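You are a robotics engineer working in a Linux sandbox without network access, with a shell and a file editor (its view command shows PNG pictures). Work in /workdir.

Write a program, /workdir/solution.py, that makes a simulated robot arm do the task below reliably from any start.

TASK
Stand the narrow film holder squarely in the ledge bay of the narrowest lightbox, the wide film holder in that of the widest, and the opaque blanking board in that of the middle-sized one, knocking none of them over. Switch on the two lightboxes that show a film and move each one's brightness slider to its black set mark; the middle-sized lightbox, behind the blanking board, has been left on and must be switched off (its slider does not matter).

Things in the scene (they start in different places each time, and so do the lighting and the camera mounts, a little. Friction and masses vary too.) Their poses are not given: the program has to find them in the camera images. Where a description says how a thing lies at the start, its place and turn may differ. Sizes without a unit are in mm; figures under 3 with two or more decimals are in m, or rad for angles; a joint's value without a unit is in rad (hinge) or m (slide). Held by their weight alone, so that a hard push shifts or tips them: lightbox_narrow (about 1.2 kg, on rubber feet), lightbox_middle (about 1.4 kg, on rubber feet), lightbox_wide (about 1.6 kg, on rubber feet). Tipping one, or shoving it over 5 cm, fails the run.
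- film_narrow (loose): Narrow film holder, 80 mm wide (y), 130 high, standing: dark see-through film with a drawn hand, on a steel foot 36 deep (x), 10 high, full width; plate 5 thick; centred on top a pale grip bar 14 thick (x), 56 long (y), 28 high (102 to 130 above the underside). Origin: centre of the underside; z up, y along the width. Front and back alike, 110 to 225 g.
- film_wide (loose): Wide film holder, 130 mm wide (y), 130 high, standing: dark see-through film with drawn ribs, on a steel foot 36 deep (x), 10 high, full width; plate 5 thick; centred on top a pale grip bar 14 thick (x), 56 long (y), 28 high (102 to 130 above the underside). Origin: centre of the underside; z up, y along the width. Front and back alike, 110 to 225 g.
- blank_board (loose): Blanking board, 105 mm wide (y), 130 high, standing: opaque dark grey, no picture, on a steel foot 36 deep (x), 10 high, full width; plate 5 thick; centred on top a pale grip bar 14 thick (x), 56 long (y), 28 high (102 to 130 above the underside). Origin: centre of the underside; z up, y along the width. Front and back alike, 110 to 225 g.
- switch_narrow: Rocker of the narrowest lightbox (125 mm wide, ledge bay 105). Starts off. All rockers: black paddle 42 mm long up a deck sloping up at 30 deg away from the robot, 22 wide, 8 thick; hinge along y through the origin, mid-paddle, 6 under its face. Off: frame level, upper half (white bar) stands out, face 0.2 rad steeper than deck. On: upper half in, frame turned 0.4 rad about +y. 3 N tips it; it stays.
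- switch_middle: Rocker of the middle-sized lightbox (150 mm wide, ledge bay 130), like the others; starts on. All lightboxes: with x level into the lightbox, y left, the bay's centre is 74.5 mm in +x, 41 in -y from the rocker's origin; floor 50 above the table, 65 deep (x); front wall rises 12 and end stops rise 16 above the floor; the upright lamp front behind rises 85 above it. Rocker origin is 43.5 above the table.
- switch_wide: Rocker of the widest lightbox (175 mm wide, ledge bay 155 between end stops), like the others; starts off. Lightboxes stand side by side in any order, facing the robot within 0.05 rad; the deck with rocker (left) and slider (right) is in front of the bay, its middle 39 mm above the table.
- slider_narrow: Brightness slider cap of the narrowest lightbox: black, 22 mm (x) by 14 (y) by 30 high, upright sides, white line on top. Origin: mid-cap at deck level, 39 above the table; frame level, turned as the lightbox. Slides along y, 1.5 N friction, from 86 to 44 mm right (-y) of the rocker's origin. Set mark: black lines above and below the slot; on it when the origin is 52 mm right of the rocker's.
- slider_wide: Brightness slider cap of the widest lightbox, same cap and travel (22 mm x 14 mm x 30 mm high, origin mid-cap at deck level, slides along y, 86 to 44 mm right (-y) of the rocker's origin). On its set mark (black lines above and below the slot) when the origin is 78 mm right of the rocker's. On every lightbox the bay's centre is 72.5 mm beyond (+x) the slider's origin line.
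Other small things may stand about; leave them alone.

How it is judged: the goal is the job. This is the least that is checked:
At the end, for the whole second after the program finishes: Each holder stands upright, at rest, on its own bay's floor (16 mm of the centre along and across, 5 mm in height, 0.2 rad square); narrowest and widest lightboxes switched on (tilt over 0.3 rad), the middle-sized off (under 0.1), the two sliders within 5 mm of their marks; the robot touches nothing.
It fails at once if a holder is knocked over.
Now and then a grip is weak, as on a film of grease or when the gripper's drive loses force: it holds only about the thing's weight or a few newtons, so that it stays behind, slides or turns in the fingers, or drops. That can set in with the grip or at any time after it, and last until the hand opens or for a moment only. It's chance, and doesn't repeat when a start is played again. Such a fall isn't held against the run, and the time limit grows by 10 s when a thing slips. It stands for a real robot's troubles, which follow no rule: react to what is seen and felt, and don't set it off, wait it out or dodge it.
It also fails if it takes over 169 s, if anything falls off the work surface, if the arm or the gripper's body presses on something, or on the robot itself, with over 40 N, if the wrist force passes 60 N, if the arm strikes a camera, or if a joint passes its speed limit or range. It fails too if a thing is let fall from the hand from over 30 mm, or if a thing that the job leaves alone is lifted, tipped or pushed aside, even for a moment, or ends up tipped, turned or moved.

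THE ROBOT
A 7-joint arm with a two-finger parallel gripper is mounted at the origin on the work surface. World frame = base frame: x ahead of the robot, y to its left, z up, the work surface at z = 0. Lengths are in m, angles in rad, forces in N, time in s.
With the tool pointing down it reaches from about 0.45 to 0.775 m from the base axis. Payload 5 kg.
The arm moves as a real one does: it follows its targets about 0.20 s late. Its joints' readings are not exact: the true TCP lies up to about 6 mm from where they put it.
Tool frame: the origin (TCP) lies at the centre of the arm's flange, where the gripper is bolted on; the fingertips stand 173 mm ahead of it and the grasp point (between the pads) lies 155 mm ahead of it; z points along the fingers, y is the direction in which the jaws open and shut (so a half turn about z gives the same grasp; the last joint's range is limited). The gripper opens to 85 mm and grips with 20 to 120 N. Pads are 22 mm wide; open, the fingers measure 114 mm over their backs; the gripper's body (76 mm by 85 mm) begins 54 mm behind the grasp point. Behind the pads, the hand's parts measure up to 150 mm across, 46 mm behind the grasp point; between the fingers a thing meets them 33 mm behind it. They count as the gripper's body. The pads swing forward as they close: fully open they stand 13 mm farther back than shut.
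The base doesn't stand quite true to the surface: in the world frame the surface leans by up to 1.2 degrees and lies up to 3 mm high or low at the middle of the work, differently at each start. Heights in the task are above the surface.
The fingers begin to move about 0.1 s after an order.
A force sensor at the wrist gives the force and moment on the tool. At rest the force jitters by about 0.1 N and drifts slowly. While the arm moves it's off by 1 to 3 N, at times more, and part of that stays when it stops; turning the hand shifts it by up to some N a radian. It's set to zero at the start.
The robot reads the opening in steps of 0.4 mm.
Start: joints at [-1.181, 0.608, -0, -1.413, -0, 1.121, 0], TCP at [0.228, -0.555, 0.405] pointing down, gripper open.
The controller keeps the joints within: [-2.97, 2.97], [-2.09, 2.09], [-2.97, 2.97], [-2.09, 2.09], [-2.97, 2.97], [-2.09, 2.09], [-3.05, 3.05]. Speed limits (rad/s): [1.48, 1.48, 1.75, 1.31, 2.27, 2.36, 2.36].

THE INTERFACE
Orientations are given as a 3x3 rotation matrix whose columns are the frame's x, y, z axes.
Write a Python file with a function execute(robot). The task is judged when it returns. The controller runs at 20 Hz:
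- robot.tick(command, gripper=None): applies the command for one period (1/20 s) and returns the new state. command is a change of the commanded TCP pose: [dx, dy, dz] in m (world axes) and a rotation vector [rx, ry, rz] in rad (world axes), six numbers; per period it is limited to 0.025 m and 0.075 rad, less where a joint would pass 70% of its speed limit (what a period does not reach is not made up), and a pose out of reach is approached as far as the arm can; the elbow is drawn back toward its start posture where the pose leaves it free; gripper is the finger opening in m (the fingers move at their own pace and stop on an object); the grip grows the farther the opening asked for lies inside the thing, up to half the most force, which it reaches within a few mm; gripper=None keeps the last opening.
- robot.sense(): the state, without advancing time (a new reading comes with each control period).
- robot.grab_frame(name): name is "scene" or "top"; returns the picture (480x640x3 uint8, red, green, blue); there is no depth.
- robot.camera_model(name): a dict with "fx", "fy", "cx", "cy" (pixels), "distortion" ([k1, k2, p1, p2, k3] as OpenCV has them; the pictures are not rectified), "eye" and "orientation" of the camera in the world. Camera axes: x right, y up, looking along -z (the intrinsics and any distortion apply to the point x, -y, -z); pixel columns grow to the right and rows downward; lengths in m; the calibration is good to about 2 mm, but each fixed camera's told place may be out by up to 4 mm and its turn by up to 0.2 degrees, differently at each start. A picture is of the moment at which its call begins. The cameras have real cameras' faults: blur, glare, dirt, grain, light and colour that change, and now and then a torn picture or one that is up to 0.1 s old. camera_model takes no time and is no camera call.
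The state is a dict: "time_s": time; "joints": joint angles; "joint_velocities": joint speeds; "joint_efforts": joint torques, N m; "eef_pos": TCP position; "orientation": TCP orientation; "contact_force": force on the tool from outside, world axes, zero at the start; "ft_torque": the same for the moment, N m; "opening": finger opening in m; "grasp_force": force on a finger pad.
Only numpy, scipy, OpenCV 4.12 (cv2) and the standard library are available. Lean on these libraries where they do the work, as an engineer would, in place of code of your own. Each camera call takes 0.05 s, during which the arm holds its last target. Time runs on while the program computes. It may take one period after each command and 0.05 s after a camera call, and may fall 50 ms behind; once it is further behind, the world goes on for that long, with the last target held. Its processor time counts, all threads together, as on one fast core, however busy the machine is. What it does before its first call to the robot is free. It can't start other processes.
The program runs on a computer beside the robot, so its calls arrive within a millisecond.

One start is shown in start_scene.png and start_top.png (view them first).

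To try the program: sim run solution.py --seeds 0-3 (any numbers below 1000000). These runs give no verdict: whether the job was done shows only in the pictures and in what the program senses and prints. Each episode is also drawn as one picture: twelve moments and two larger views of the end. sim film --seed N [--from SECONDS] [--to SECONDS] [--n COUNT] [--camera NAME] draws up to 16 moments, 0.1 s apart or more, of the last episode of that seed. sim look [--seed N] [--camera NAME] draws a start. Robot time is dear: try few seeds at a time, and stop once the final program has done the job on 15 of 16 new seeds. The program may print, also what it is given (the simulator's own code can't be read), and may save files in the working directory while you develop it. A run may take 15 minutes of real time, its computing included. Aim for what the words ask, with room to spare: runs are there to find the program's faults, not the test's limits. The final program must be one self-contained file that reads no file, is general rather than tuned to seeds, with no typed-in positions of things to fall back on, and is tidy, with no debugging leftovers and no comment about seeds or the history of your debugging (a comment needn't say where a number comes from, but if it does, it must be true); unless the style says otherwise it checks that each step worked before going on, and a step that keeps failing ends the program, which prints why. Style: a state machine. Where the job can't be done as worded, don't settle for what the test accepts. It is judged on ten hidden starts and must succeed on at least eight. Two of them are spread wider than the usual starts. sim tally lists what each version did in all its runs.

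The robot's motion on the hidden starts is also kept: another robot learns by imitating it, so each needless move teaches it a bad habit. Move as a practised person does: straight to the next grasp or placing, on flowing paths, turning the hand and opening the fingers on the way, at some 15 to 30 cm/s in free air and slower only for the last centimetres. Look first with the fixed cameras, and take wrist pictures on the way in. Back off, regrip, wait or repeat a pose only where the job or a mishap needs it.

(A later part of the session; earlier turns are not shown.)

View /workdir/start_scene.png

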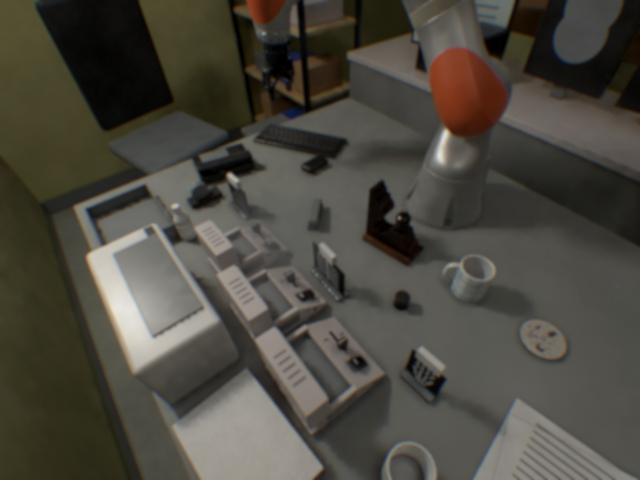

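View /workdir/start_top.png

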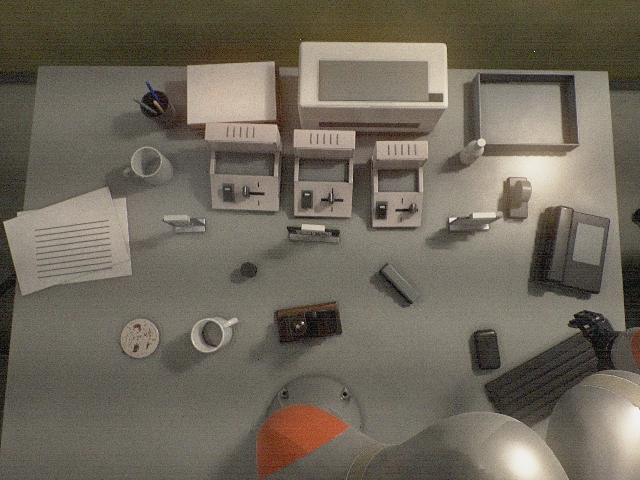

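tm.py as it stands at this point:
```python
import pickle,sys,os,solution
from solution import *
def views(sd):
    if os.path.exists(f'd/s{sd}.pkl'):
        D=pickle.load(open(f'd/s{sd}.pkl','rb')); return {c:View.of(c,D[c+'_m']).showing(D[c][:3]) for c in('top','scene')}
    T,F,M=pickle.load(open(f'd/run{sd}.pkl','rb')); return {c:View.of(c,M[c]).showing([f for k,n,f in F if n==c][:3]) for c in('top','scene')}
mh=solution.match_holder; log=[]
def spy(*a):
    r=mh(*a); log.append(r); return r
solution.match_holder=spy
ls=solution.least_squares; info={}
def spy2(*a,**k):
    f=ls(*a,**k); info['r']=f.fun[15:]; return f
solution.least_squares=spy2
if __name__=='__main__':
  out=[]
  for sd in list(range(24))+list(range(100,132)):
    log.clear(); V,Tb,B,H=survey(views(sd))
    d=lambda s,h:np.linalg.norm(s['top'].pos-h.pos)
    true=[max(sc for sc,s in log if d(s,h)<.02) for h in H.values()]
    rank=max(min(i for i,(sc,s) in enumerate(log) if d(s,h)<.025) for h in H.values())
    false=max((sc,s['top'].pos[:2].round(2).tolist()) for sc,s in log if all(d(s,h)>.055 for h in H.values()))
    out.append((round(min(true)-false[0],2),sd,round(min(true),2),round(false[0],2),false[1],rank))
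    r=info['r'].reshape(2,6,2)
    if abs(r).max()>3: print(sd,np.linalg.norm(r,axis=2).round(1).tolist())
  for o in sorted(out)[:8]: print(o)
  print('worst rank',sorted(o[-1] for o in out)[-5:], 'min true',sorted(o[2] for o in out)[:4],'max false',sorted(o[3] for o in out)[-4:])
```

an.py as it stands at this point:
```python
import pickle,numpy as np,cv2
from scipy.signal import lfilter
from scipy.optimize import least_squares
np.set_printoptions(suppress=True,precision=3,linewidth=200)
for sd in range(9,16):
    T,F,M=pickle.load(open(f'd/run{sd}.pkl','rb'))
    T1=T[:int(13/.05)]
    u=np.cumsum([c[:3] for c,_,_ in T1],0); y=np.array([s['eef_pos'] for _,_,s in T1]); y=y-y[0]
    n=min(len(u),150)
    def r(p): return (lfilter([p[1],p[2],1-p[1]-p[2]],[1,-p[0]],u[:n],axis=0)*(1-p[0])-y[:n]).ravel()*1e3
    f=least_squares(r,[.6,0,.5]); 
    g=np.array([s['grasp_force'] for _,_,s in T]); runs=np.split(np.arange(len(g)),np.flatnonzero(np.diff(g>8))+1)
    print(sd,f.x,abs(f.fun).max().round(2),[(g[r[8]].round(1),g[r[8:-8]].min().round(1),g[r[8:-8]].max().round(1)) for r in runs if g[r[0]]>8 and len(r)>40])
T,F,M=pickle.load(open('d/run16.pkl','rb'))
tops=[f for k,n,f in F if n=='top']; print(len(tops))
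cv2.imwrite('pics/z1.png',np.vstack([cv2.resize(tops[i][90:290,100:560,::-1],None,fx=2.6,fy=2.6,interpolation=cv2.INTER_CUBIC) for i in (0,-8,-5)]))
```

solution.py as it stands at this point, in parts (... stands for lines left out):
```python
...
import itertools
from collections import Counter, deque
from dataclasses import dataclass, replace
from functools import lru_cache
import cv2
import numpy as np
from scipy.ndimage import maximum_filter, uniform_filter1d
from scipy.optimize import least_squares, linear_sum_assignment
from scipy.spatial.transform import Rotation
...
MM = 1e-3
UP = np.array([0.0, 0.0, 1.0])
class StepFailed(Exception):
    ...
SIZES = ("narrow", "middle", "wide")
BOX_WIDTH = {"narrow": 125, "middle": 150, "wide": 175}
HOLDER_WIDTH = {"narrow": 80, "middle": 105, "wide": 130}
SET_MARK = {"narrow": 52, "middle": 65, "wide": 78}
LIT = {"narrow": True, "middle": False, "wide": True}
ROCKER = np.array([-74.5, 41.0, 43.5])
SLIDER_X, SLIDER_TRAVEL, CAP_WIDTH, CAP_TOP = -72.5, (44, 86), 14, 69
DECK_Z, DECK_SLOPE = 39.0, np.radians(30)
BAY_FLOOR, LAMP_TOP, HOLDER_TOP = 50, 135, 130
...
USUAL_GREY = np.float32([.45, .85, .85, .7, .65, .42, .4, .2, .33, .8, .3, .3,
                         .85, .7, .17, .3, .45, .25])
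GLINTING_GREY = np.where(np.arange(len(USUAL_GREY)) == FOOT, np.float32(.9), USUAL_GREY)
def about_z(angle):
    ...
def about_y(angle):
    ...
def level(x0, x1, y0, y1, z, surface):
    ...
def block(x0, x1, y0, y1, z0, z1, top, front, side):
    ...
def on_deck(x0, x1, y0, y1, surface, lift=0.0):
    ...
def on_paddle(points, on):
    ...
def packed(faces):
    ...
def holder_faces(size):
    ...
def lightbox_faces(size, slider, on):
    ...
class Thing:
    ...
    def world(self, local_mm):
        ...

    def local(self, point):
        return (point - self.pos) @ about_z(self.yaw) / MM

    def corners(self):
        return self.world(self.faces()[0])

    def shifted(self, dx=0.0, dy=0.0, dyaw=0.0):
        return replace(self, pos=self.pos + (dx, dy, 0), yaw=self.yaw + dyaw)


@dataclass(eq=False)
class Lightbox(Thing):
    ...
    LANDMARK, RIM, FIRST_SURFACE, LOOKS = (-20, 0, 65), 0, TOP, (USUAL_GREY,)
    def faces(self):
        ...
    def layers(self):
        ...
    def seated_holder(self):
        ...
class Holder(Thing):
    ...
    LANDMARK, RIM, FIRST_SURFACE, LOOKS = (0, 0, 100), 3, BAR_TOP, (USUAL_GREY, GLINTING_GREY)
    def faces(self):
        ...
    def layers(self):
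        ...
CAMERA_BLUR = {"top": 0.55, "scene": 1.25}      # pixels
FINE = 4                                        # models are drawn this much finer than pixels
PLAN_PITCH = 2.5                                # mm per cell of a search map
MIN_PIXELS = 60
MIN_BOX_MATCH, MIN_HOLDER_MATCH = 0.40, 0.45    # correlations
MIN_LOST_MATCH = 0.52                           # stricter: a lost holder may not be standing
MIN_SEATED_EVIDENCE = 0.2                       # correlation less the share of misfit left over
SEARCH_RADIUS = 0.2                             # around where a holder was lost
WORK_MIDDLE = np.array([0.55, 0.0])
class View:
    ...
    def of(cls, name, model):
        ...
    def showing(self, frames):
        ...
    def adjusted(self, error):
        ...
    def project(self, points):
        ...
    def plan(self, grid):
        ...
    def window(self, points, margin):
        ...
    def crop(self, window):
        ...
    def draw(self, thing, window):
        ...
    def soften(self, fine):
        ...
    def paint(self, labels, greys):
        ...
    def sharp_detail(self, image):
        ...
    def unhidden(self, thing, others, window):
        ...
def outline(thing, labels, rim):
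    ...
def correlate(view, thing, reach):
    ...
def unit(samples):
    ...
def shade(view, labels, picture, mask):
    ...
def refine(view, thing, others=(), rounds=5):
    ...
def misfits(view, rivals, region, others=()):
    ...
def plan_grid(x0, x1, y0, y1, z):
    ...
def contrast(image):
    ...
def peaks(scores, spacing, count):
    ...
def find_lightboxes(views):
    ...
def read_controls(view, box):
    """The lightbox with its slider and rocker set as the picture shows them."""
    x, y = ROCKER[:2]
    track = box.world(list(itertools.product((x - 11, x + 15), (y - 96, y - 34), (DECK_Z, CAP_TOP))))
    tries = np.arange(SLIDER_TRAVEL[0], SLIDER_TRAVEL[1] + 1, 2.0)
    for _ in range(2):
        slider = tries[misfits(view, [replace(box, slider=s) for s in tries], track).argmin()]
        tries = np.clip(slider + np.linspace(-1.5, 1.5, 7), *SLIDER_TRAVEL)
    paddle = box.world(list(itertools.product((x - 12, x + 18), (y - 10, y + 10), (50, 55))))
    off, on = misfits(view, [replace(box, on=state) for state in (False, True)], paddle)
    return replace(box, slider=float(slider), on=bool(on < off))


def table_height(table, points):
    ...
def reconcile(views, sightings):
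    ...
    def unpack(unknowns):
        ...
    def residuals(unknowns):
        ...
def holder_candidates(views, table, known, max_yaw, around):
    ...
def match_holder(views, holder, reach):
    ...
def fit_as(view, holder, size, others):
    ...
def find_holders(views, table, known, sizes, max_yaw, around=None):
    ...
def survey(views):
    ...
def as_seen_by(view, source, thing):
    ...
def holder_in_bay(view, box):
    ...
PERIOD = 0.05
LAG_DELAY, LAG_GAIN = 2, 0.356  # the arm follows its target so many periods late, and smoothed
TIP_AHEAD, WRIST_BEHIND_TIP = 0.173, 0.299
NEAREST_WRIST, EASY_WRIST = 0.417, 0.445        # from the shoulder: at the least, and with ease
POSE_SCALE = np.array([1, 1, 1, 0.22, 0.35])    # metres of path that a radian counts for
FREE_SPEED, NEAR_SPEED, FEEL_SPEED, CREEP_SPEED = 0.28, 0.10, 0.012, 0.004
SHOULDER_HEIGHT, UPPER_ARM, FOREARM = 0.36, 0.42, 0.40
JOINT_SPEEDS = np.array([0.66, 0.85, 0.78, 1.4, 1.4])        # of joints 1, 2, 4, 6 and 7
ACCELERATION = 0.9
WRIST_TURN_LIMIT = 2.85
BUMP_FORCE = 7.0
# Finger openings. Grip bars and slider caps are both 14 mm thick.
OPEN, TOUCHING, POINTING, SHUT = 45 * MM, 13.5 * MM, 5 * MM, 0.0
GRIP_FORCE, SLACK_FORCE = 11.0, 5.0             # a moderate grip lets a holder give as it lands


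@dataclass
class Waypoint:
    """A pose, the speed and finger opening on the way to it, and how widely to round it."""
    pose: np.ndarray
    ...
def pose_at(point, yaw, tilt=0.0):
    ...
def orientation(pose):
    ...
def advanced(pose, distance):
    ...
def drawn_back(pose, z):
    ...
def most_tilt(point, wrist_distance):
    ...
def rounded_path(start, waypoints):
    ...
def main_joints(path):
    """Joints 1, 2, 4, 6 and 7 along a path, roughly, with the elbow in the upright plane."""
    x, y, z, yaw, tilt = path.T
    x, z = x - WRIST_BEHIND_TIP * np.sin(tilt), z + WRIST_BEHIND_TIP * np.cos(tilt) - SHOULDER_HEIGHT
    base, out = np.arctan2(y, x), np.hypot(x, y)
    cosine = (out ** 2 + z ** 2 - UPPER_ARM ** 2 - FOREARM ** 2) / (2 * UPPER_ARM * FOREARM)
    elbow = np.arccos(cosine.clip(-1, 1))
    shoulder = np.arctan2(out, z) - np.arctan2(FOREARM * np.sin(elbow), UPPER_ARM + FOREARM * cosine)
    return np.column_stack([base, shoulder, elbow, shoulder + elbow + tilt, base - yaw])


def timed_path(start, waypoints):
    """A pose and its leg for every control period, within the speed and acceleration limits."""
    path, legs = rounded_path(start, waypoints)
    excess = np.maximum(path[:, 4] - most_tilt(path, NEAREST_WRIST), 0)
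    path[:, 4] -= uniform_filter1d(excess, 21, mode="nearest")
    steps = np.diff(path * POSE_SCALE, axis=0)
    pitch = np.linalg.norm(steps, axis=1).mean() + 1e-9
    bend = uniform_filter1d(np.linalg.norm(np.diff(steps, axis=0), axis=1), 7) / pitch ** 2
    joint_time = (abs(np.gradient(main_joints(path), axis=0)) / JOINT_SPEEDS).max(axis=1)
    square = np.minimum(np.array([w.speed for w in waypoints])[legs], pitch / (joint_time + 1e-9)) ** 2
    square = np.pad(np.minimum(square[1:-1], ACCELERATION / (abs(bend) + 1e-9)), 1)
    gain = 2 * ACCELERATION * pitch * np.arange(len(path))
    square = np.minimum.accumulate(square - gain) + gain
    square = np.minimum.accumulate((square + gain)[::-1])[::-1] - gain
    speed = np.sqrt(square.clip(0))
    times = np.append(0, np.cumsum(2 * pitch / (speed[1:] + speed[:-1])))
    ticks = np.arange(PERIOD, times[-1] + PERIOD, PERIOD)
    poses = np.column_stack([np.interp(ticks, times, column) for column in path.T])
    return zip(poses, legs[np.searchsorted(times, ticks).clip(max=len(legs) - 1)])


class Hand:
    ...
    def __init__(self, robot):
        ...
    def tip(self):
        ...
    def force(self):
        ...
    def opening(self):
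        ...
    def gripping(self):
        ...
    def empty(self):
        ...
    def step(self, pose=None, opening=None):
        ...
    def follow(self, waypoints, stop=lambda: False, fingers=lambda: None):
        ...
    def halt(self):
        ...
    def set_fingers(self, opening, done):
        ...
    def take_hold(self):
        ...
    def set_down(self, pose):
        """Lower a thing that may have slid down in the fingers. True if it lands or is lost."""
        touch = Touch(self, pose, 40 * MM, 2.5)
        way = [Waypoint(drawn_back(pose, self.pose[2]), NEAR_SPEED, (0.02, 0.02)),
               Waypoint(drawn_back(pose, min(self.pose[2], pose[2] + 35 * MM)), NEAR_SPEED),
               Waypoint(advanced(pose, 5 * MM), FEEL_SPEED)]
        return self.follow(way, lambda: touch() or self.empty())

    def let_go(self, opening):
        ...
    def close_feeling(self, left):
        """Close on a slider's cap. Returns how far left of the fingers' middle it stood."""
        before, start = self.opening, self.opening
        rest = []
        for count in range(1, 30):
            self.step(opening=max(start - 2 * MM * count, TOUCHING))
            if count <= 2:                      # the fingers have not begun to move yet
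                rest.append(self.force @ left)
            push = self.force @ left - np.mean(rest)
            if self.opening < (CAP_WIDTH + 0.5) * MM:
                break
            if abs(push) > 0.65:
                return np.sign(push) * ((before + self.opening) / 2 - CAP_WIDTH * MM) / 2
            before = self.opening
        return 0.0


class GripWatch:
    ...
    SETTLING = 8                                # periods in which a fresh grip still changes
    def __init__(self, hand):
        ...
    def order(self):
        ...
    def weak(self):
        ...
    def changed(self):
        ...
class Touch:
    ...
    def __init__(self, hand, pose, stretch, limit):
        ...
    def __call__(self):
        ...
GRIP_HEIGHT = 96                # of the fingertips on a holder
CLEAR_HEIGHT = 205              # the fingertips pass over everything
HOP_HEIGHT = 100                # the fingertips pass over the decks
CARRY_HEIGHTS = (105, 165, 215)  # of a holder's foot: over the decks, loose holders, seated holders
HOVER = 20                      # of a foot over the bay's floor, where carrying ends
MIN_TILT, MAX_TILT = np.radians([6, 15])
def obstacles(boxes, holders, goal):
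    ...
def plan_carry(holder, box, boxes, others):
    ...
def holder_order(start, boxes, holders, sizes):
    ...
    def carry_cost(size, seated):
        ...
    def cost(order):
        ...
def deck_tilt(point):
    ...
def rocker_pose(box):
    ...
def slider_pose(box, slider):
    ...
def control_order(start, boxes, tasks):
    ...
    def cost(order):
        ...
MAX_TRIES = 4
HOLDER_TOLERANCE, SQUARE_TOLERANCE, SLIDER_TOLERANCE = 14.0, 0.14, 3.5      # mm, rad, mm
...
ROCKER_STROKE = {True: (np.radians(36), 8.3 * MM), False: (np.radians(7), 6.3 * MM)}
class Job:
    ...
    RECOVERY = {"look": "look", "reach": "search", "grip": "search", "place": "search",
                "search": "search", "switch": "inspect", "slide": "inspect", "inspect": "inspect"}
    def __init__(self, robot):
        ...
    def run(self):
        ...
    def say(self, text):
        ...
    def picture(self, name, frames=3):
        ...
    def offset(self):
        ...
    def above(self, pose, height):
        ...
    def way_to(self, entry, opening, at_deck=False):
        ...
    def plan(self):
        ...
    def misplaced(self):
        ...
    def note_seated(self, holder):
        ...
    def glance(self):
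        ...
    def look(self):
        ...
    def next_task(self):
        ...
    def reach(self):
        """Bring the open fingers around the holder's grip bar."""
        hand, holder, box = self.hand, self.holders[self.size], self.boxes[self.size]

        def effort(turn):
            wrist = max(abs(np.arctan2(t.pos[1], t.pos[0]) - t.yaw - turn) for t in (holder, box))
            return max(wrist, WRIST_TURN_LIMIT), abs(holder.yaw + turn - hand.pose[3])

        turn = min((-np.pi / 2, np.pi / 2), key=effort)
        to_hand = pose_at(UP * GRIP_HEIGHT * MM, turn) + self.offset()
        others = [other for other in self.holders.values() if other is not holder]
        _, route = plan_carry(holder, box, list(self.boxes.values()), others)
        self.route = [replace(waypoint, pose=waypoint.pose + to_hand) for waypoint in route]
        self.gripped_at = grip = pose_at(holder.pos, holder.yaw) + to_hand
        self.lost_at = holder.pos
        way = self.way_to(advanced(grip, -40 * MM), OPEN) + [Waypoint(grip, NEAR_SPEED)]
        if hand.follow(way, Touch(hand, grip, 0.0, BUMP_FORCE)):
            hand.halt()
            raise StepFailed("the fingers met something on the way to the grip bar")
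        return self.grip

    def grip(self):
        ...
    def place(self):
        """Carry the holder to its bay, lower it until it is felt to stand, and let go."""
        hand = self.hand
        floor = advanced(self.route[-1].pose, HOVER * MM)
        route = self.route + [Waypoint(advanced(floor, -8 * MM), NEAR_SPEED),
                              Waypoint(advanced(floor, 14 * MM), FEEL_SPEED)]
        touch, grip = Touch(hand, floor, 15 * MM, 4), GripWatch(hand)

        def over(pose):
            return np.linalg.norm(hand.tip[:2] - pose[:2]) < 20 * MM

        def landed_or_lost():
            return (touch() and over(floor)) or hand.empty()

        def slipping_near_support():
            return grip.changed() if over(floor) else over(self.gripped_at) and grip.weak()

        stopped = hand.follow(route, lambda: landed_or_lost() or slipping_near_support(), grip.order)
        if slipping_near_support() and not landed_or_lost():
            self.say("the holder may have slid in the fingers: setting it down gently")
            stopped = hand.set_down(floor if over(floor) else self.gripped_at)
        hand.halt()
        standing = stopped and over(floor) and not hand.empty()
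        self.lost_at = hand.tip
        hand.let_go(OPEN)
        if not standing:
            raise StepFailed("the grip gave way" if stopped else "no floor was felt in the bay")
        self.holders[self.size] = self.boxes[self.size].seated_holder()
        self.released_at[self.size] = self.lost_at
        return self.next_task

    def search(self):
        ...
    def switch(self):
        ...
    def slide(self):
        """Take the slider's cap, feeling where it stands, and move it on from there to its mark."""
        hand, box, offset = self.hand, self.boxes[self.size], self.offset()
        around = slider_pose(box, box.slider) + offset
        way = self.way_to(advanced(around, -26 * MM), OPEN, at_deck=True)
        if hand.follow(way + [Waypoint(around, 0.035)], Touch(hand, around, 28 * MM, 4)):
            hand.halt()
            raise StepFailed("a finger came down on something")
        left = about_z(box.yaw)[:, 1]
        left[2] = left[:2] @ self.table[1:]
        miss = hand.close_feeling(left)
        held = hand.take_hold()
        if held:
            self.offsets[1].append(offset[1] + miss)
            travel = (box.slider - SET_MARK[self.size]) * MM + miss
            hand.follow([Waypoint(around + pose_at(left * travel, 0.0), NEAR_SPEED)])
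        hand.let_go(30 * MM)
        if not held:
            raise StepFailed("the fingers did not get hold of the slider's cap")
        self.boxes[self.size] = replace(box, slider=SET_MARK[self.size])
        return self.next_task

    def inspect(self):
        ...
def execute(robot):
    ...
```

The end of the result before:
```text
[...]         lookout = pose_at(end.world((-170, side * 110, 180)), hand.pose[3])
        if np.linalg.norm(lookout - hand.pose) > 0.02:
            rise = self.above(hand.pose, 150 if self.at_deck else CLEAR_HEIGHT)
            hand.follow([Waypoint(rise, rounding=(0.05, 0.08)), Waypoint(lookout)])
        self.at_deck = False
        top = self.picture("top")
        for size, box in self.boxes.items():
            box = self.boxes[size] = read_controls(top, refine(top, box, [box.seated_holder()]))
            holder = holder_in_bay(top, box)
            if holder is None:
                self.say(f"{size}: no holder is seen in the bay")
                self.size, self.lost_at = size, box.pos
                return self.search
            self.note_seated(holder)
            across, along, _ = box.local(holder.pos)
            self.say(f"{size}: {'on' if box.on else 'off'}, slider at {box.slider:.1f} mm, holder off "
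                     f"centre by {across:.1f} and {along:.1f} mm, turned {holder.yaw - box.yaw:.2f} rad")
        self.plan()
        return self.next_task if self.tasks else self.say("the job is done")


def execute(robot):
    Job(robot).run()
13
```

```bash
cd /workdir; python3 - <<'E'
t=open('solution.py').read()
def rep(a,b):
    global t
    assert a in t,a
    t=t.replace(a,b)
rep('pose[2] + 35 * MM)), NEAR','pose[2] + 42 * MM)), NEAR')
rep('Touch(self, pose, 40 * MM, 2.5)','Touch(self, pose, 46 * MM, 2.5)')
rep('advanced(floor, 14 * MM)','advanced(floor, 11 * MM)')
rep('# a moderate grip lets a holder give as it lands','# on a pad: a good grip, and one gone slack')
rep('if abs(push) > 0.65:','if abs(push) > 0.6 and self.state["grasp_force"] > 0.2:')
rep('''        hand.halt()
        standing =''','''        hand.halt()
        if stopped and not landed_or_lost() and over(floor) and hand.tip[2] > floor[2] + 6 * MM:
            stopped = hand.set_down(floor)      # a passing jolt was taken for the floor
            hand.halt()
        standing =''')
a=t.index('        held = hand.take_hold()'); b=t.index('        hand.let_go(30 * MM)')
t=t[:a]+'''        cap = around[:3] + miss * left
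        travel = (box.slider - SET_MARK[self.size]) * MM * left

        def fingers():
            """Close no faster than the hand catches up with the cap, so as not to push it back."""
            return TOUCHING + 2 * max((cap - hand.tip) @ travel / np.linalg.norm(travel), 0.0)

        hand.follow([Waypoint(pose_at(cap + travel, *around[3:]), NEAR_SPEED)], fingers=fingers)
        held = hand.take_hold()
'''+t[b:]
rep('''        self.boxes[self.size] = replace(box, slider=''','''        self.offsets[1].append(offset[1] + miss)
        self.boxes[self.size] = replace(box, slider=''')
rep('"""Close on a slider\'s cap. Returns how far left of the fingers\' middle it stood."""','"""Close until a finger meets a slider\'s cap. Returns how far left of centre it stands."""')
# line lengths
rep('''    x, z = x - WRIST_BEHIND_TIP * np.sin(tilt), z + WRIST_BEHIND_TIP * np.cos(tilt) - SHOULDER_HEIGHT
''','''    x = x - WRIST_BEHIND_TIP * np.sin(tilt)
    z = z + WRIST_BEHIND_TIP * np.cos(tilt) - SHOULDER_HEIGHT
''')
rep('''    shoulder = np.arctan2(out, z) - np.arctan2(FOREARM * np.sin(elbow), UPPER_ARM + FOREARM * cosine)
''','''    shoulder = (np.arctan2(out, z)
                - np.arctan2(FOREARM * np.sin(elbow), UPPER_ARM + FOREARM * cosine))
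''')
rep('''    square = np.minimum(np.array([w.speed for w in waypoints])[legs], pitch / (joint_time + 1e-9)) ** 2
''','''    asked = np.array([waypoint.speed for waypoint in waypoints])[legs]
    square = np.minimum(asked, pitch / (joint_time + 1e-9)) ** 2
''')
open('solution.py','w').write(t)
E
awk 'length>100{print FILENAME":"FNR": "$0}' solution.py; sed -n '/^def obstacles/,/^def slider_pose/p' solution.py; python3 -m pyflakes solution.py 2>&1 | head
```

```text
solution.py:279:     if mask.sum() < MIN_PIXELS:                 # out of this camera's sight: neither for nor against
solution.py:396:     track = box.world(list(itertools.product((x - 11, x + 15), (y - 96, y - 34), (DECK_Z, CAP_TOP))))
solution.py:486:     tries = [replace(holder, size=size, pos=holder.world((0, along, 0))) for along in range(-12, 13, 6)]
solution.py:817:     """What a holder bound for a bay must pass over: (thing, x0, x1, y0, y1, height) with margins."""
solution.py:848:         route += [Waypoint(drawn_back(end, z), rounding=(0.035, z - end[2] - 5 * MM)), Waypoint(end)]
solution.py:866:         others = [boxes[s].seated_holder() if s in seated else holders[s] for s in SIZES if s != size]
solution.py:1088:         stopped = hand.follow(route, lambda: landed_or_lost() or slipping_near_support(), grip.order)
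solution.py:1116:             known = [*self.boxes.values(), *(h for h in self.holders.values() if h.size != self.size)]
solution.py:1191:             self.say(f"{size}: {'on' if box.on else 'off'}, slider at {box.slider:.1f} mm, holder off "
solution.py:1192:                      f"centre by {across:.1f} and {along:.1f} mm, turned {holder.yaw - box.yaw:.2f} rad")
def obstacles(boxes, holders, goal):
    """What a holder bound for a bay must pass over: (thing, x0, x1, y0, y1, height) with margins."""
    found = []
    for box in boxes:
        w = BOX_WIDTH[box.size] / 2 + 12
        found.append((box, 22, 100, -w, w, LAMP_TOP + 20))
        if box is not goal:
            found.append((box, -120, 30, -w, w, CAP_TOP + 8))
    for side in (-1, 1):
        end = max(boxes, key=lambda box: side * box.pos[1])
        span = sorted(side * (BOX_WIDTH[end.size] / 2 + np.array([20, 400])))
        found.append((end, -45, 200, *span, LAMP_TOP + 10))     # unknown things beside the row
    for holder in holders:
        w = HOLDER_WIDTH[holder.size] / 2 + 18
        found.append((holder, -36, 36, -w, w, HOLDER_TOP + 18))
    return found


def plan_carry(holder, box, boxes, others):
    """The cost and waypoints of the holder's shortest free way to just over its bay's floor."""
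    w = HOLDER_WIDTH[holder.size] / 2
    rim = np.array([complex(x, y) for x in (-18, 18) for y in np.linspace(-w, w, 6)]) * MM
    start = pose_at(holder.pos, holder.yaw)
    end = pose_at(box.world((0, 0, BAY_FLOOR + HOVER)), box.yaw)
    hurdles = obstacles(boxes, others, box)
    routes = []
    for height, lead in itertools.product(CARRY_HEIGHTS, (None, 60, 100, 140, 180)):
        z = height * MM + max((holder.box or holder).pos[2], box.pos[2])
        route = [Waypoint(drawn_back(start, z), rounding=(0.04, 0.05))]
        if lead:
            gate = drawn_back(pose_at(box.world((-lead, 0, 0)), box.yaw), z)
            route.append(Waypoint(gate, rounding=(0.12, 0.7 * lead * MM)))
        route += [Waypoint(drawn_back(end, z), rounding=(0.035, z - end[2] - 5 * MM)), Waypoint(end)]
        path = rounded_path(start, route)[0]
        length, path = len(path), path[::8]
        feet = (path[:, :1] + 1j * path[:, 1:2]) + np.exp(1j * path[:, 3:4]) * rim
        feet = np.dstack([feet.real, feet.imag, np.broadcast_to(path[:, 2:3], feet.shape)])
        clashes = np.sum(np.hypot(path[:, 0], path[:, 1]) < min(0.41, np.hypot(*start[:2]) - 0.005))
        for thing, x0, x1, y0, y1, top in hurdles:
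            x, y, up = np.moveaxis(thing.local(feet), -1, 0)
            clashes += np.sum((x > x0) & (x < x1) & (y > y0) & (y < y1) & (up < top))
        routes.append((clashes, length + height, route))
    _, cost, route = min(routes, key=lambda route: route[:2])
    return cost * MM, route


def holder_order(start, boxes, holders, sizes):
    """The order of some holders that makes for the least travel."""
    @lru_cache(maxsize=None)
    def carry_cost(size, seated):
        others = [boxes[s].seated_holder() if s in seated else holders[s] for s in SIZES if s != size]
        return plan_carry(holders[size], boxes[size], list(boxes.values()), others)[0]

    def cost(order):
        froms = [start] + [boxes[size].pos for size in order]
        return sum(np.linalg.norm(holders[size].pos - at) + carry_cost(size, frozenset(order[:i]))
                   for i, (size, at) in enumerate(zip(order, froms)))

    return min(itertools.permutations(sizes), key=cost)


def deck_tilt(point):
    """The hand's tilt over a deck: away from the holders, as far as the arm's reach allows."""
    return min(np.clip(most_tilt(point, EASY_WRIST), MIN_TILT, MAX_TILT),
               float(most_tilt(point, NEAREST_WRIST)))


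def rocker_pose(box):
    """Where the shut fingers, 22 mm long at the tip, are when the rocker has tipped."""
    on = LIT[box.size]
    edge = box.world(on_paddle((24 if on else -13, 0, 6), on))
    pose = pose_at(edge, box.yaw, deck_tilt(edge - (10 * MM, 0, 0)))
    pose[:3] -= 11 * MM * orientation(pose)[:, 0]
    return pose


def slider_pose(box, slider):
```

```bash
cd /workdir; python3 - <<'E'
t=open('solution.py').read()
def rep(a,b):
    global t
    assert a in t,a
    t=t.replace(a,b)
rep("# out of this camera's sight: neither for nor against","# out of sight: neither for nor against")
rep('''    track = box.world(list(itertools.product((x - 11, x + 15), (y - 96, y - 34), (DECK_Z, CAP_TOP))))''','''    track = box.cuboid((x - 11, x + 15), (y - 96, y - 34), (DECK_Z, CAP_TOP))''')
rep('box.world(list(itertools.product((x - 12, x + 18), (y - 10, y + 10), (50, 55))))','box.cuboid((x - 12, x + 18), (y - 10, y + 10), (50, 55))')
rep('''    def shifted(self''','''    def cuboid(self, *spans):
        return self.world(list(itertools.product(*spans)))

    def shifted(self''')
rep('holder.world((0, along, 0))) for along in range(-12, 13, 6)]','holder.world((0, y, 0))) for y in range(-12, 13, 6)]')
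rep('must pass over: (thing, x0, x1, y0, y1, height) with margins.','must clear, with margins: (thing, x0, x1, y0, y1, top).')
rep(' - 5 * MM)), Waypoint(end)]',' - 5 * MM)),\n                  Waypoint(end)]')
rep('else holders[s] for s in SIZES if s != size]','else holders[s]\n                  for s in SIZES if s != size]')
rep('slipping_near_support(), grip.order)','slipping_near_support(),\n                              grip.order)')
rep('''            known = [*self.boxes.values(), *(h for h in self.holders.values() if h.size != self.size)]
''','''            known = [other for other in self.holders.values() if other.size != self.size]
            known += self.boxes.values()
''')
rep('''mm, holder off "
                     f"centre by {across:.1f} and {along:.1f} mm, turned {holder.yaw - box.yaw:.2f} rad")''','''mm, "
                     f"holder off centre by {across:.1f} and {along:.1f} mm, "
                     f"turned {holder.yaw - box.yaw:.2f} rad")''')
rep('"""Where the shut fingers, 22 mm','"""Where the fingers, 22 mm')
open('solution.py','w').write(t)
E
cat > tp.py <<'E'
import builtins
from tm import *
cl=[]
def m(*a,**k):
    r=builtins.min(*a,**k)
    if isinstance(r,tuple) and len(r)==3 and isinstance(r[2],list): cl.append((int(r[0]),len(r[2]),round(r[2][0].pose[2],2)))
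    return r
solution.min=m
for sd in list(range(24))+list(range(100,132)):
    V,Tb,B,H=survey(views(sd)); o=holder_order(np.array([.228,-.555,.23]),B,H,SIZES); cl.clear()
    for s in o:
        plan_carry(H[s],B[s],list(B.values()),[h for k,h in H.items() if k!=s]); H[s]=B[s].seated_holder()
    print(sd,cl,end=' | ')
E
export OMP_NUM_THREADS=1 OPENBLAS_NUM_THREADS=1; python3 tp.py | sed 's/np.float64//g; s/[()]//g'
```

```text
0 [0, 4, 0.11, 0, 4, 0.11, 0, 4, 0.11] | 1 [0, 3, 0.11, 45, 4, 0.1, 0, 3, 0.1] | 2 [76, 3, 0.17, 0, 3, 0.11, 0, 3, 0.11] | 3 [0, 4, 0.1, 0, 3, 0.11, 0, 4, 0.11] | 4 [0, 3, 0.11, 0, 4, 0.11, 0, 4, 0.11] | 5 [0, 4, 0.1, 0, 3, 0.11, 0, 3, 0.11] | 6 [0, 4, 0.1, 0, 4, 0.11, 0, 3, 0.1] | 7 [0, 4, 0.11, 0, 4, 0.11, 0, 3, 0.1] | 8 [0, 4, 0.11, 0, 4, 0.1, 0, 3, 0.11] | 9 [0, 4, 0.11, 0, 3, 0.11, 0, 3, 0.11] | 10 [76, 3, 0.17, 0, 4, 0.11, 0, 3, 0.1] | 11 [0, 3, 0.11, 0, 4, 0.1, 0, 4, 0.11] | 12 [0, 3, 0.11, 0, 3, 0.11, 0, 3, 0.11] | 13 [0, 4, 0.11, 0, 3, 0.11, 0, 3, 0.11] | 14 [0, 4, 0.11, 0, 3, 0.11, 0, 3, 0.11] | 15 [0, 3, 0.11, 0, 3, 0.11, 0, 3, 0.1] | 16 [0, 4, 0.11, 0, 3, 0.1, 0, 4, 0.1] | 17 [0, 4, 0.1, 0, 4, 0.11, 0, 3, 0.1] | 18 [0, 3, 0.11, 0, 4, 0.11, 0, 4, 0.11] | 19 [0, 4, 0.11, 0, 3, 0.11, 0, 4, 0.1] | 20 [0, 3, 0.17, 0, 3, 0.11, 0, 4, 0.11] | 21 [30, 4, 0.11, 0, 3, 0.11, 0, 3, 0.11] | 22 [0, 3, 0.1, 0, 3, 0.11, 0, 4, 0.1] | 23 [0, 4, 0.11, 0, 3, 0.1, 0, 4, 0.11] | 100 [0, 4, 0.11, 0, 3, 0.1, 0, 4, 0.1] | 101 [0, 4, 0.11, 0, 4, 0.11, 0, 3, 0.11] | 102 [0, 3, 0.17, 0, 3, 0.11, 0, 3, 0.1] | 103 [0, 3, 0.11, 0, 3, 0.11, 0, 4, 0.11] | 104 [0, 3, 0.11, 0, 4, 0.11, 0, 3, 0.1] | 105 [0, 3, 0.11, 0, 3, 0.11, 0, 4, 0.11] | 106 [0, 3, 0.1, 0, 3, 0.11, 0, 4, 0.11] | 107 [0, 4, 0.11, 0, 3, 0.1, 0, 4, 0.1] | 108 [0, 4, 0.11, 0, 4, 0.11, 0, 3, 0.11] | 109 [0, 3, 0.11, 0, 3, 0.11, 0, 3, 0.1] | 110 [19, 3, 0.16, 0, 4, 0.1, 0, 4, 0.1] | 111 [0, 4, 0.11, 0, 3, 0.11, 0, 4, 0.1] | 112 [0, 3, 0.11, 0, 3, 0.11, 0, 4, 0.11] | 113 [24, 4, 0.1, 0, 3, 0.11, 0, 4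, 0.11] | 114 [0, 4, 0.11, 0, 4, 0.1, 0, 3, 0.11] | 115 [34, 4, 0.11, 0, 3, 0.11, 0, 3, 0.11] | 116 [0, 4, 0.11, 0, 3, 0.11, 0, 4, 0.11] | 117 [0, 3, 0.11, 0, 3, 0.11, 0, 4, 0.11] | 118 [0, 4, 0.11, 0, 4, 0.11, 0, 3, 0.1] | 119 [0, 3, 0.17, 0, 3, 0.11, 0, 3, 0.11] | 120 [0, 3, 0.11, 76, 3, 0.22, 0, 3, 0.1] | 121 [0, 4, 0.1, 0, 3, 0.1, 0, 4, 0.1] | 122 [35, 4, 0.11, 0, 3, 0.1, 0, 4, 0.11] | 123 [0, 3, 0.11, 0, 3, 0.11, 0, 3, 0.11] | 124 [0, 3, 0.1, 11, 4, 0.11, 0, 3, 0.11] | 125 [0, 3, 0.17, 0, 4, 0.11, 0, 3, 0.11] | 126 [0, 4, 0.11, 19, 4, 0.17, 0, 3, 0.1] | 127 [0, 4, 0.11, 0, 3, 0.11, 0, 4, 0.11] | 128 [0, 3, 0.1, 0, 3, 0.11, 25, 4, 0.11] | 129 [0, 4, 0.1, 0, 3, 0.11, 0, 4, 0.11] | 130 [0, 3, 0.11, 0, 3, 0.11, 0, 4, 0.11] | 131 [12, 4, 0.1, 0, 3, 0.1, 0, 4, 0.1] |
```

```bash
cd /workdir; python3 - <<'E'
t=open('solution.py').read()
def rep(a,b):
    global t
    assert a in t,a
    t=t.replace(a,b)
rep('def obstacles(boxes, holders, goal):','def obstacles(carried, goal, boxes, holders):')
rep('obstacles(boxes, others, box)','obstacles(holder, box, boxes, others)')
rep('''    for side in (-1, 1):
''','''    for side in (-1, 1):                        # unknown things stand beside the row
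''')
rep('''        found.append((end, -45, 200, *span, LAMP_TOP + 10))     # unknown things beside the row
''','''        x, y, _ = end.local(carried.corners()).reshape(-1, 3).T
        free = x[(y > span[0]) & (y < span[1])].max(initial=-50) + 5
        found.append((end, free, 200, *span, LAMP_TOP + 10))
''')
rep('''        length, path = len(path), path[::8]
''','''        length, path = len(path), path[np.linalg.norm(path[:, :2] - start[:2], axis=1) > MM][::8]
''')
open('solution.py','w').write(t)
E
export OMP_NUM_THREADS=1 OPENBLAS_NUM_THREADS=1; python3 tp.py | sed 's/np.float64//g; s/[()]//g' | tr '|' '\n' | grep -v "\[0, ., 0.11\?, 0, ., 0.11\?, 0, ., 0.11\?\]"; python3 - <<'E'
from solution import *
b=Lightbox('wide',np.array([.6,0,0.])); h=b.seated_holder(); print(plan_carry(h,b,[b],[])[0]); print(list(timed_path(pose_at((.6,0,.2),0),plan_carry(h,b,[b],[])[1]))[-1])
E
```

```text
 20 [0, 3, 0.17, 0, 3, 0.11, 0, 4, 0.11] 
 102 [0, 3, 0.17, 0, 3, 0.11, 0, 3, 0.1] 
 119 [0, 3, 0.17, 0, 3, 0.11, 0, 3, 0.11] 
 125 [0, 3, 0.17, 0, 3, 0.11, 0, 3, 0.11] 
 
0.195
(array([0.6 , 0.  , 0.07, 0.  , 0.  ]), np.int64(2))
```

```bash
cd /workdir; sim run solution.py --seeds 200-207 > f1.log; grep -v -e "s  reach [a-z]*$\|s  switch [a-z]*$\|s  slide [a-z]*$" -e printed f1.log | sed 's/peaks (.*limit)//'
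```

```text
seed 200: ran (41.13 s, 0.98 s of it while the program computed)
  : {'wrist_N': 21.87, 'joint_speed': 0.59}
     39.6 s  narrow: on, slider at 52.5 mm, holder off centre by -4.8 and 1.9 mm, turned -0.00 rad
     39.6 s  middle: off, slider at 66.5 mm, holder off centre by -3.1 and 0.2 mm, turned 0.02 rad
     39.6 s  wide: on, slider at 77.5 mm, holder off centre by -5.4 and 2.6 mm, turned -0.00 rad
     39.6 s  the job is done
seed 201: ran (42.17 s, 1.17 s of it while the program computed)
  : {'wrist_N': 23.18, 'joint_speed': 0.59}
     40.7 s  narrow: on, slider at 52.5 mm, holder off centre by -1.7 and -3.8 mm, turned -0.01 rad
     40.7 s  middle: off, slider at 60.0 mm, holder off centre by -2.1 and 1.8 mm, turned 0.00 rad
     40.7 s  wide: on, slider at 77.5 mm, holder off centre by -3.3 and 2.3 mm, turned -0.00 rad
     40.7 s  the job is done
seed 202: ran (43.02 s, 1.17 s of it while the program computed)
  : {'wrist_N': 26.88, 'joint_speed': 0.59}
     41.5 s  narrow: on, slider at 51.5 mm, holder off centre by 1.8 and 0.6 mm, turned 0.01 rad
     41.5 s  middle: off, slider at 69.0 mm, holder off centre by 0.2 and 6.8 mm, turned -0.01 rad
     41.5 s  wide: on, slider at 77.5 mm, holder off centre by -3.2 and -2.7 mm, turned -0.00 rad
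     41.5 s  the job is done
seed 203: ran (41.65 s, 1.05 s of it while the program computed)
  : {'wrist_N': 29.02, 'joint_speed': 0.6}
     40.1 s  narrow: on, slider at 52.0 mm, holder off centre by 0.4 and 1.6 mm, turned 0.01 rad
     40.1 s  middle: off, slider at 51.5 mm, holder off centre by 1.0 and 1.5 mm, turned 0.00 rad
     40.1 s  wide: on, slider at 77.5 mm, holder off centre by -1.6 and -1.2 mm, turned 0.00 rad
     40.1 s  the job is done
seed 204: ran (42.92 s, 1.12 s of it while the program computed)
  : {'wrist_N': 21.83, 'joint_speed': 0.59}
     41.4 s  narrow: on, slider at 52.0 mm, holder off centre by -0.8 and 1.3 mm, turned 0.01 rad
     41.4 s  middle: off, slider at 73.5 mm, holder off centre by -2.8 and -2.2 mm, turned -0.02 rad
     41.4 s  wide: on, slider at 78.0 mm, holder off centre by 0.6 and 2.4 mm, turned 0.00 rad
     41.4 s  the job is done
seed 205: ran (42.54 s, 1.09 s of it while the program computed)
  : {'wrist_N': 31.55, 'joint_speed': 0.6}
     41.0 s  narrow: on, slider at 53.0 mm, holder off centre by -1.4 and 2.2 mm, turned 0.01 rad
     41.0 s  middle: off, slider at 72.0 mm, holder off centre by -3.1 and -3.5 mm, turned 0.00 rad
     41.0 s  wide: on, slider at 78.5 mm, holder off centre by -2.6 and 3.0 mm, turned -0.01 rad
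     41.0 s  the job is done
seed 206: ran (43.53 s, 1.02 s of it while the program computed)
  : {'wrist_N': 25.22, 'joint_speed': 0.59}
     42.0 s  narrow: on, slider at 52.0 mm, holder off centre by -3.2 and 0.4 mm, turned 0.00 rad
     42.0 s  middle: off, slider at 65.5 mm, holder off centre by -6.6 and -3.1 mm, turned -0.01 rad
     42.0 s  wide: on, slider at 78.0 mm, holder off centre by -1.8 and 4.8 mm, turned 0.01 rad
     42.0 s  the job is done
seed 207: ran (42.08 s, 1.03 s of it while the program computed)
  : {'wrist_N': 19.73, 'joint_speed': 0.59}
     40.6 s  narrow: on, slider at 52.5 mm, holder off centre by 2.2 and 1.8 mm, turned 0.00 rad
     40.6 s  middle: off, slider at 83.5 mm, holder off centre by -3.2 and -0.0 mm, turned 0.00 rad
     40.6 s  wide: on, slider at 78.0 mm, holder off centre by -5.0 and 0.9 mm, turned 0.01 rad
     40.6 s  the job is done
seed 200 drawn, picture: /workdir/pics/film_82_200.png
seed 201 drawn, picture: /workdir/pics/film_82_201.png
seed 202 drawn, picture: /workdir/pics/film_82_202.png
seed 203 drawn, picture: /workdir/pics/film_82_203.png
seed 204 drawn, picture: /workdir/pics/film_82_204.png
seed 205 drawn, picture: /workdir/pics/film_82_205.png
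seed 206 drawn, picture: /workdir/pics/film_82_206.png
seed 207 drawn, picture: /workdir/pics/film_82_207.png
8 run
```

```bash
cd /workdir; sim run solution.py --seeds 208-215 > f2.log; grep -v -e "s  reach [a-z]*$\|s  switch [a-z]*$\|s  slide [a-z]*$" -e printed f2.log | sed 's/peaks (.*limit)//'; sim tally | tail -4; python3 - <<'E'
import cv2,glob,numpy as np
ims=[]
for s in range(200,216):
    im=cv2.imread(sorted(glob.glob(f'pics/film_*_{s}.png'))[-1])[675:,:600][80:250,130:460]
    im=cv2.resize(im,None,fx=1.4,fy=1.4,interpolation=cv2.INTER_CUBIC); cv2.putText(im,str(s),(0,20),0,.7,(0,255,255),2); ims.append(im)
cv2.imwrite('pics/z1.png',np.vstack([np.hstack(ims[i:i+4]) for i in range(0,16,4)]))
E
```

View /workdir/pics/z1.png

```text
seed 208: ran (41.62 s, 1.22 s of it while the program computed)
  : {'wrist_N': 26.8, 'joint_speed': 0.59}
     40.1 s  narrow: on, slider at 52.5 mm, holder off centre by -0.7 and -1.6 mm, turned -0.01 rad
     40.1 s  middle: off, slider at 44.0 mm, holder off centre by -0.1 and 1.2 mm, turned 0.02 rad
     40.1 s  wide: on, slider at 78.0 mm, holder off centre by -2.1 and 0.6 mm, turned -0.00 rad
     40.1 s  the job is done
seed 209: ran (40.97 s, 1.32 s of it while the program computed)
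  : {'wrist_N': 24.32, 'joint_speed': 0.59}
     39.5 s  narrow: on, slider at 53.0 mm, holder off centre by 1.1 and 1.6 mm, turned 0.00 rad
     39.5 s  middle: off, slider at 45.5 mm, holder off centre by -0.7 and 1.3 mm, turned -0.00 rad
     39.5 s  wide: on, slider at 77.5 mm, holder off centre by -1.8 and 0.3 mm, turned 0.01 rad
     39.5 s  the job is done
seed 210: ran (41.22 s, 1.07 s of it while the program computed)
  : {'wrist_N': 25.83, 'joint_speed': 0.59}
     39.7 s  narrow: on, slider at 52.5 mm, holder off centre by -2.4 and 0.4 mm, turned 0.00 rad
     39.7 s  middle: off, slider at 82.0 mm, holder off centre by -3.9 and 2.1 mm, turned -0.00 rad
     39.7 s  wide: on, slider at 78.0 mm, holder off centre by -0.2 and 0.9 mm, turned 0.00 rad
     39.7 s  the job is done
seed 211: ran (41.62 s, 1.17 s of it while the program computed)
  : {'wrist_N': 23.31, 'joint_speed': 0.59}
     40.1 s  narrow: on, slider at 52.0 mm, holder off centre by -7.0 and -3.6 mm, turned -0.03 rad
     40.1 s  middle: off, slider at 80.5 mm, holder off centre by -5.3 and 0.6 mm, turned 0.00 rad
     40.1 s  wide: on, slider at 78.5 mm, holder off centre by -6.9 and 2.7 mm, turned -0.01 rad
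     40.1 s  the job is done
seed 212: ran (39.87 s, 1.02 s of it while the program computed)
  : {'wrist_N': 24.7, 'joint_speed': 0.59}
     38.4 s  narrow: on, slider at 52.0 mm, holder off centre by -3.0 and 0.9 mm, turned -0.00 rad
     38.4 s  middle: off, slider at 55.0 mm, holder off centre by -1.8 and 1.7 mm, turned 0.01 rad
     38.4 s  wide: on, slider at 77.0 mm, holder off centre by -3.5 and 1.6 mm, turned -0.00 rad
     38.4 s  the job is done
seed 213: ran (42.24 s, 1.04 s of it while the program computed)
  : {'wrist_N': 29.26, 'joint_speed': 0.59}
     40.7 s  narrow: on, slider at 52.0 mm, holder off centre by -1.3 and 1.5 mm, turned 0.00 rad
     40.7 s  middle: off, slider at 76.0 mm, holder off centre by -5.4 and 0.8 mm, turned 0.01 rad
     40.7 s  wide: on, slider at 77.5 mm, holder off centre by -2.3 and 3.4 mm, turned 0.01 rad
     40.7 s  the job is done
seed 214: ran (40.1 s, 1.05 s of it while the program computed)
  : {'wrist_N': 23.92, 'joint_speed': 0.59}
     38.6 s  narrow: on, slider at 52.0 mm, holder off centre by 0.1 and -0.7 mm, turned 0.01 rad
     38.6 s  middle: off, slider at 47.0 mm, holder off centre by -2.5 and 2.2 mm, turned 0.00 rad
     38.6 s  wide: on, slider at 78.5 mm, holder off centre by -3.2 and 0.0 mm, turned 0.00 rad
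     38.6 s  the job is done
seed 215: ran (41.8 s, 0.95 s of it while the program computed)
  : {'wrist_N': 22.31, 'joint_speed': 0.6}
     40.3 s  narrow: on, slider at 51.5 mm, holder off centre by 0.1 and 0.2 mm, turned 0.00 rad
     40.3 s  middle: off, slider at 76.0 mm, holder off centre by 3.1 and 5.3 mm, turned 0.00 rad
     40.3 s  wide: on, slider at 78.0 mm, holder off centre by -0.1 and 1.5 mm, turned 0.00 rad
     40.3 s  the job is done
seed 208 drawn, picture: /workdir/pics/film_90_208.png
seed 209 drawn, picture: /workdir/pics/film_90_209.png
seed 210 drawn, picture: /workdir/pics/film_90_210.png
seed 211 drawn, picture: /workdir/pics/film_90_211.png
seed 212 drawn, picture: /workdir/pics/film_90_212.png
seed 213 drawn, picture: /workdir/pics/film_90_213.png
seed 214 drawn, picture: /workdir/pics/film_90_214.png
seed 215 drawn, picture: /workdir/pics/film_90_215.png
8 run
version 7, dev.py: 8 runs, on seeds 16-23; peak wrist force 39 N, highest fall 0 mm, largest shift of a thing to be left alone 0 mm
version 8, probe.py: 32 runs, on seeds 100-131; peak wrist force 0 N, highest fall 0 mm, largest shift of a thing to be left alone 0 mm
version 9, dev.py: 2 runs, on seeds 20-21; peak wrist force 26 N, highest fall 16 mm, largest shift of a thing to be left alone 0 mm
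version 10, solution.py as it stands: 16 runs, on seeds 200-215; peak wrist force 32 N, highest fall 0 mm, largest shift of a thing to be left alone 0 mm
```

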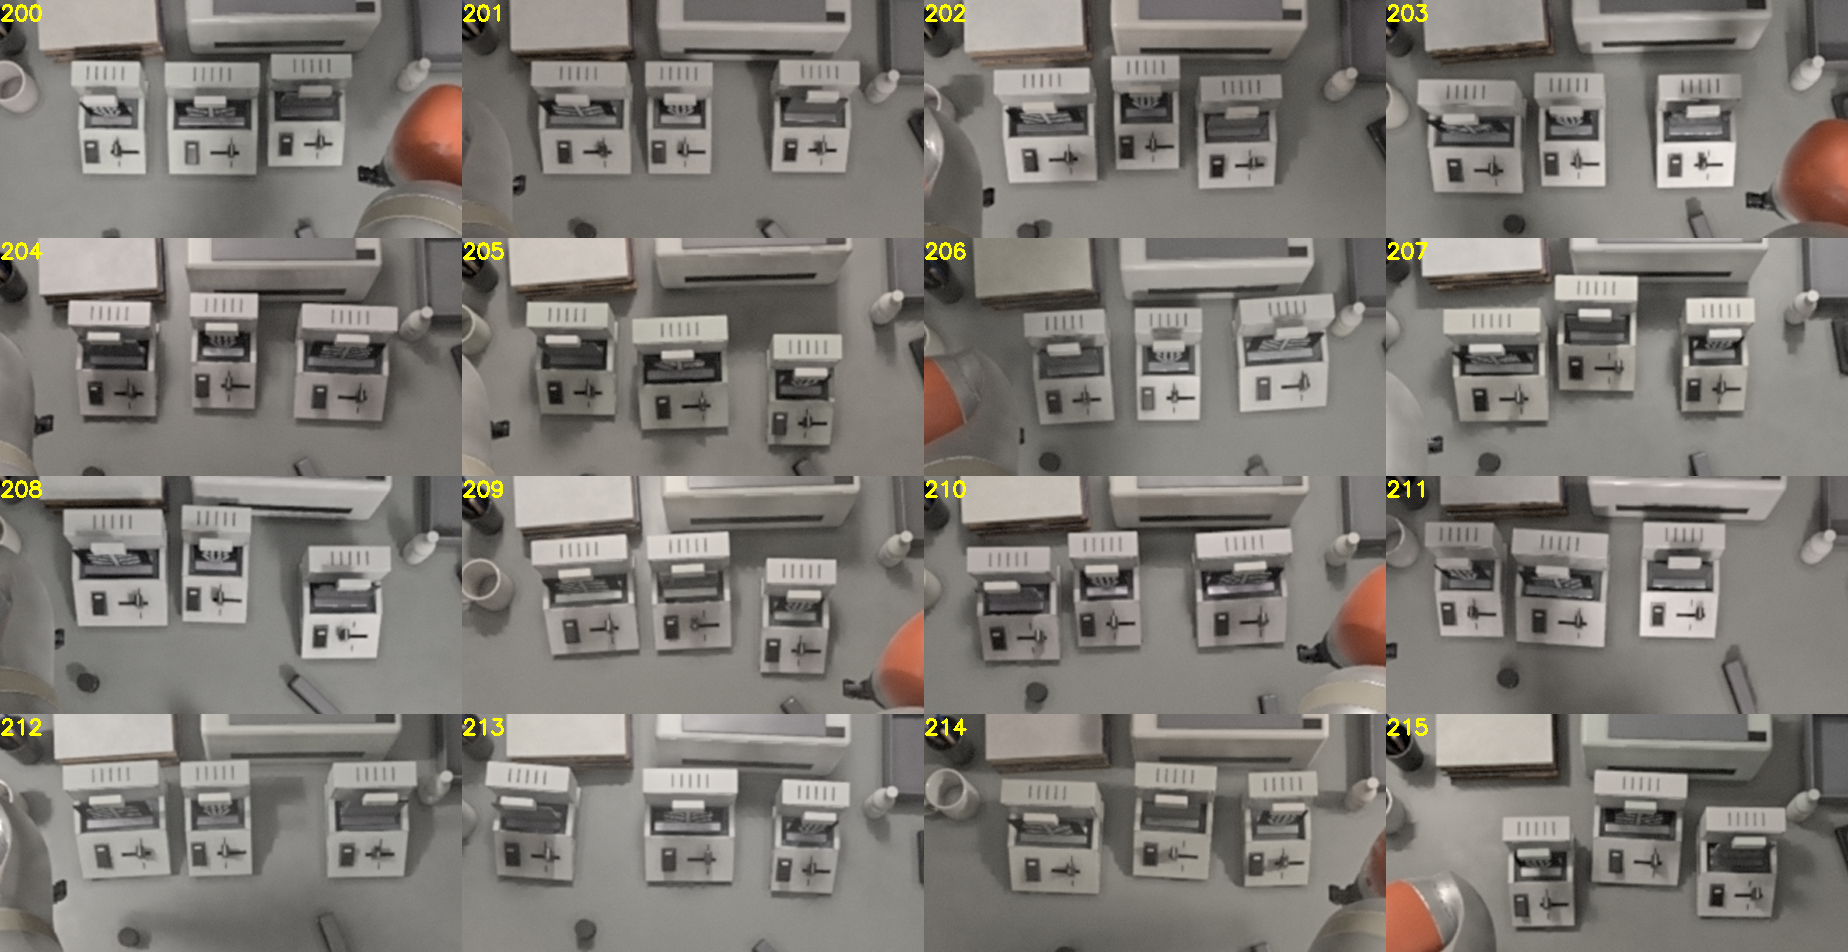

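```bash
cd /workdir; grep -n -i "dbg\|seed\|open(\|pickle\|todo" solution.py; sed -n 1,25p solution.py; wc -l solution.py
```

```text
"""Stand three film holders in their lightboxes, then set the lightboxes' switches and sliders.

The things are found by fitting drawn models of them to the pictures of both fixed cameras.
A state machine (class Job) then does one task after another and checks each by touch or sight.
"""
import itertools
from collections import Counter, deque
from dataclasses import dataclass, replace
from functools import lru_cache

import cv2
import numpy as np
from scipy.ndimage import maximum_filter, uniform_filter1d
from scipy.optimize import least_squares, linear_sum_assignment
from scipy.spatial.transform import Rotation

cv2.setNumThreads(1)
MM = 1e-3
UP = np.array([0.0, 0.0, 1.0])


class StepFailed(Exception):
    """A step did not have the effect it should have had."""


1208 solution.py
```

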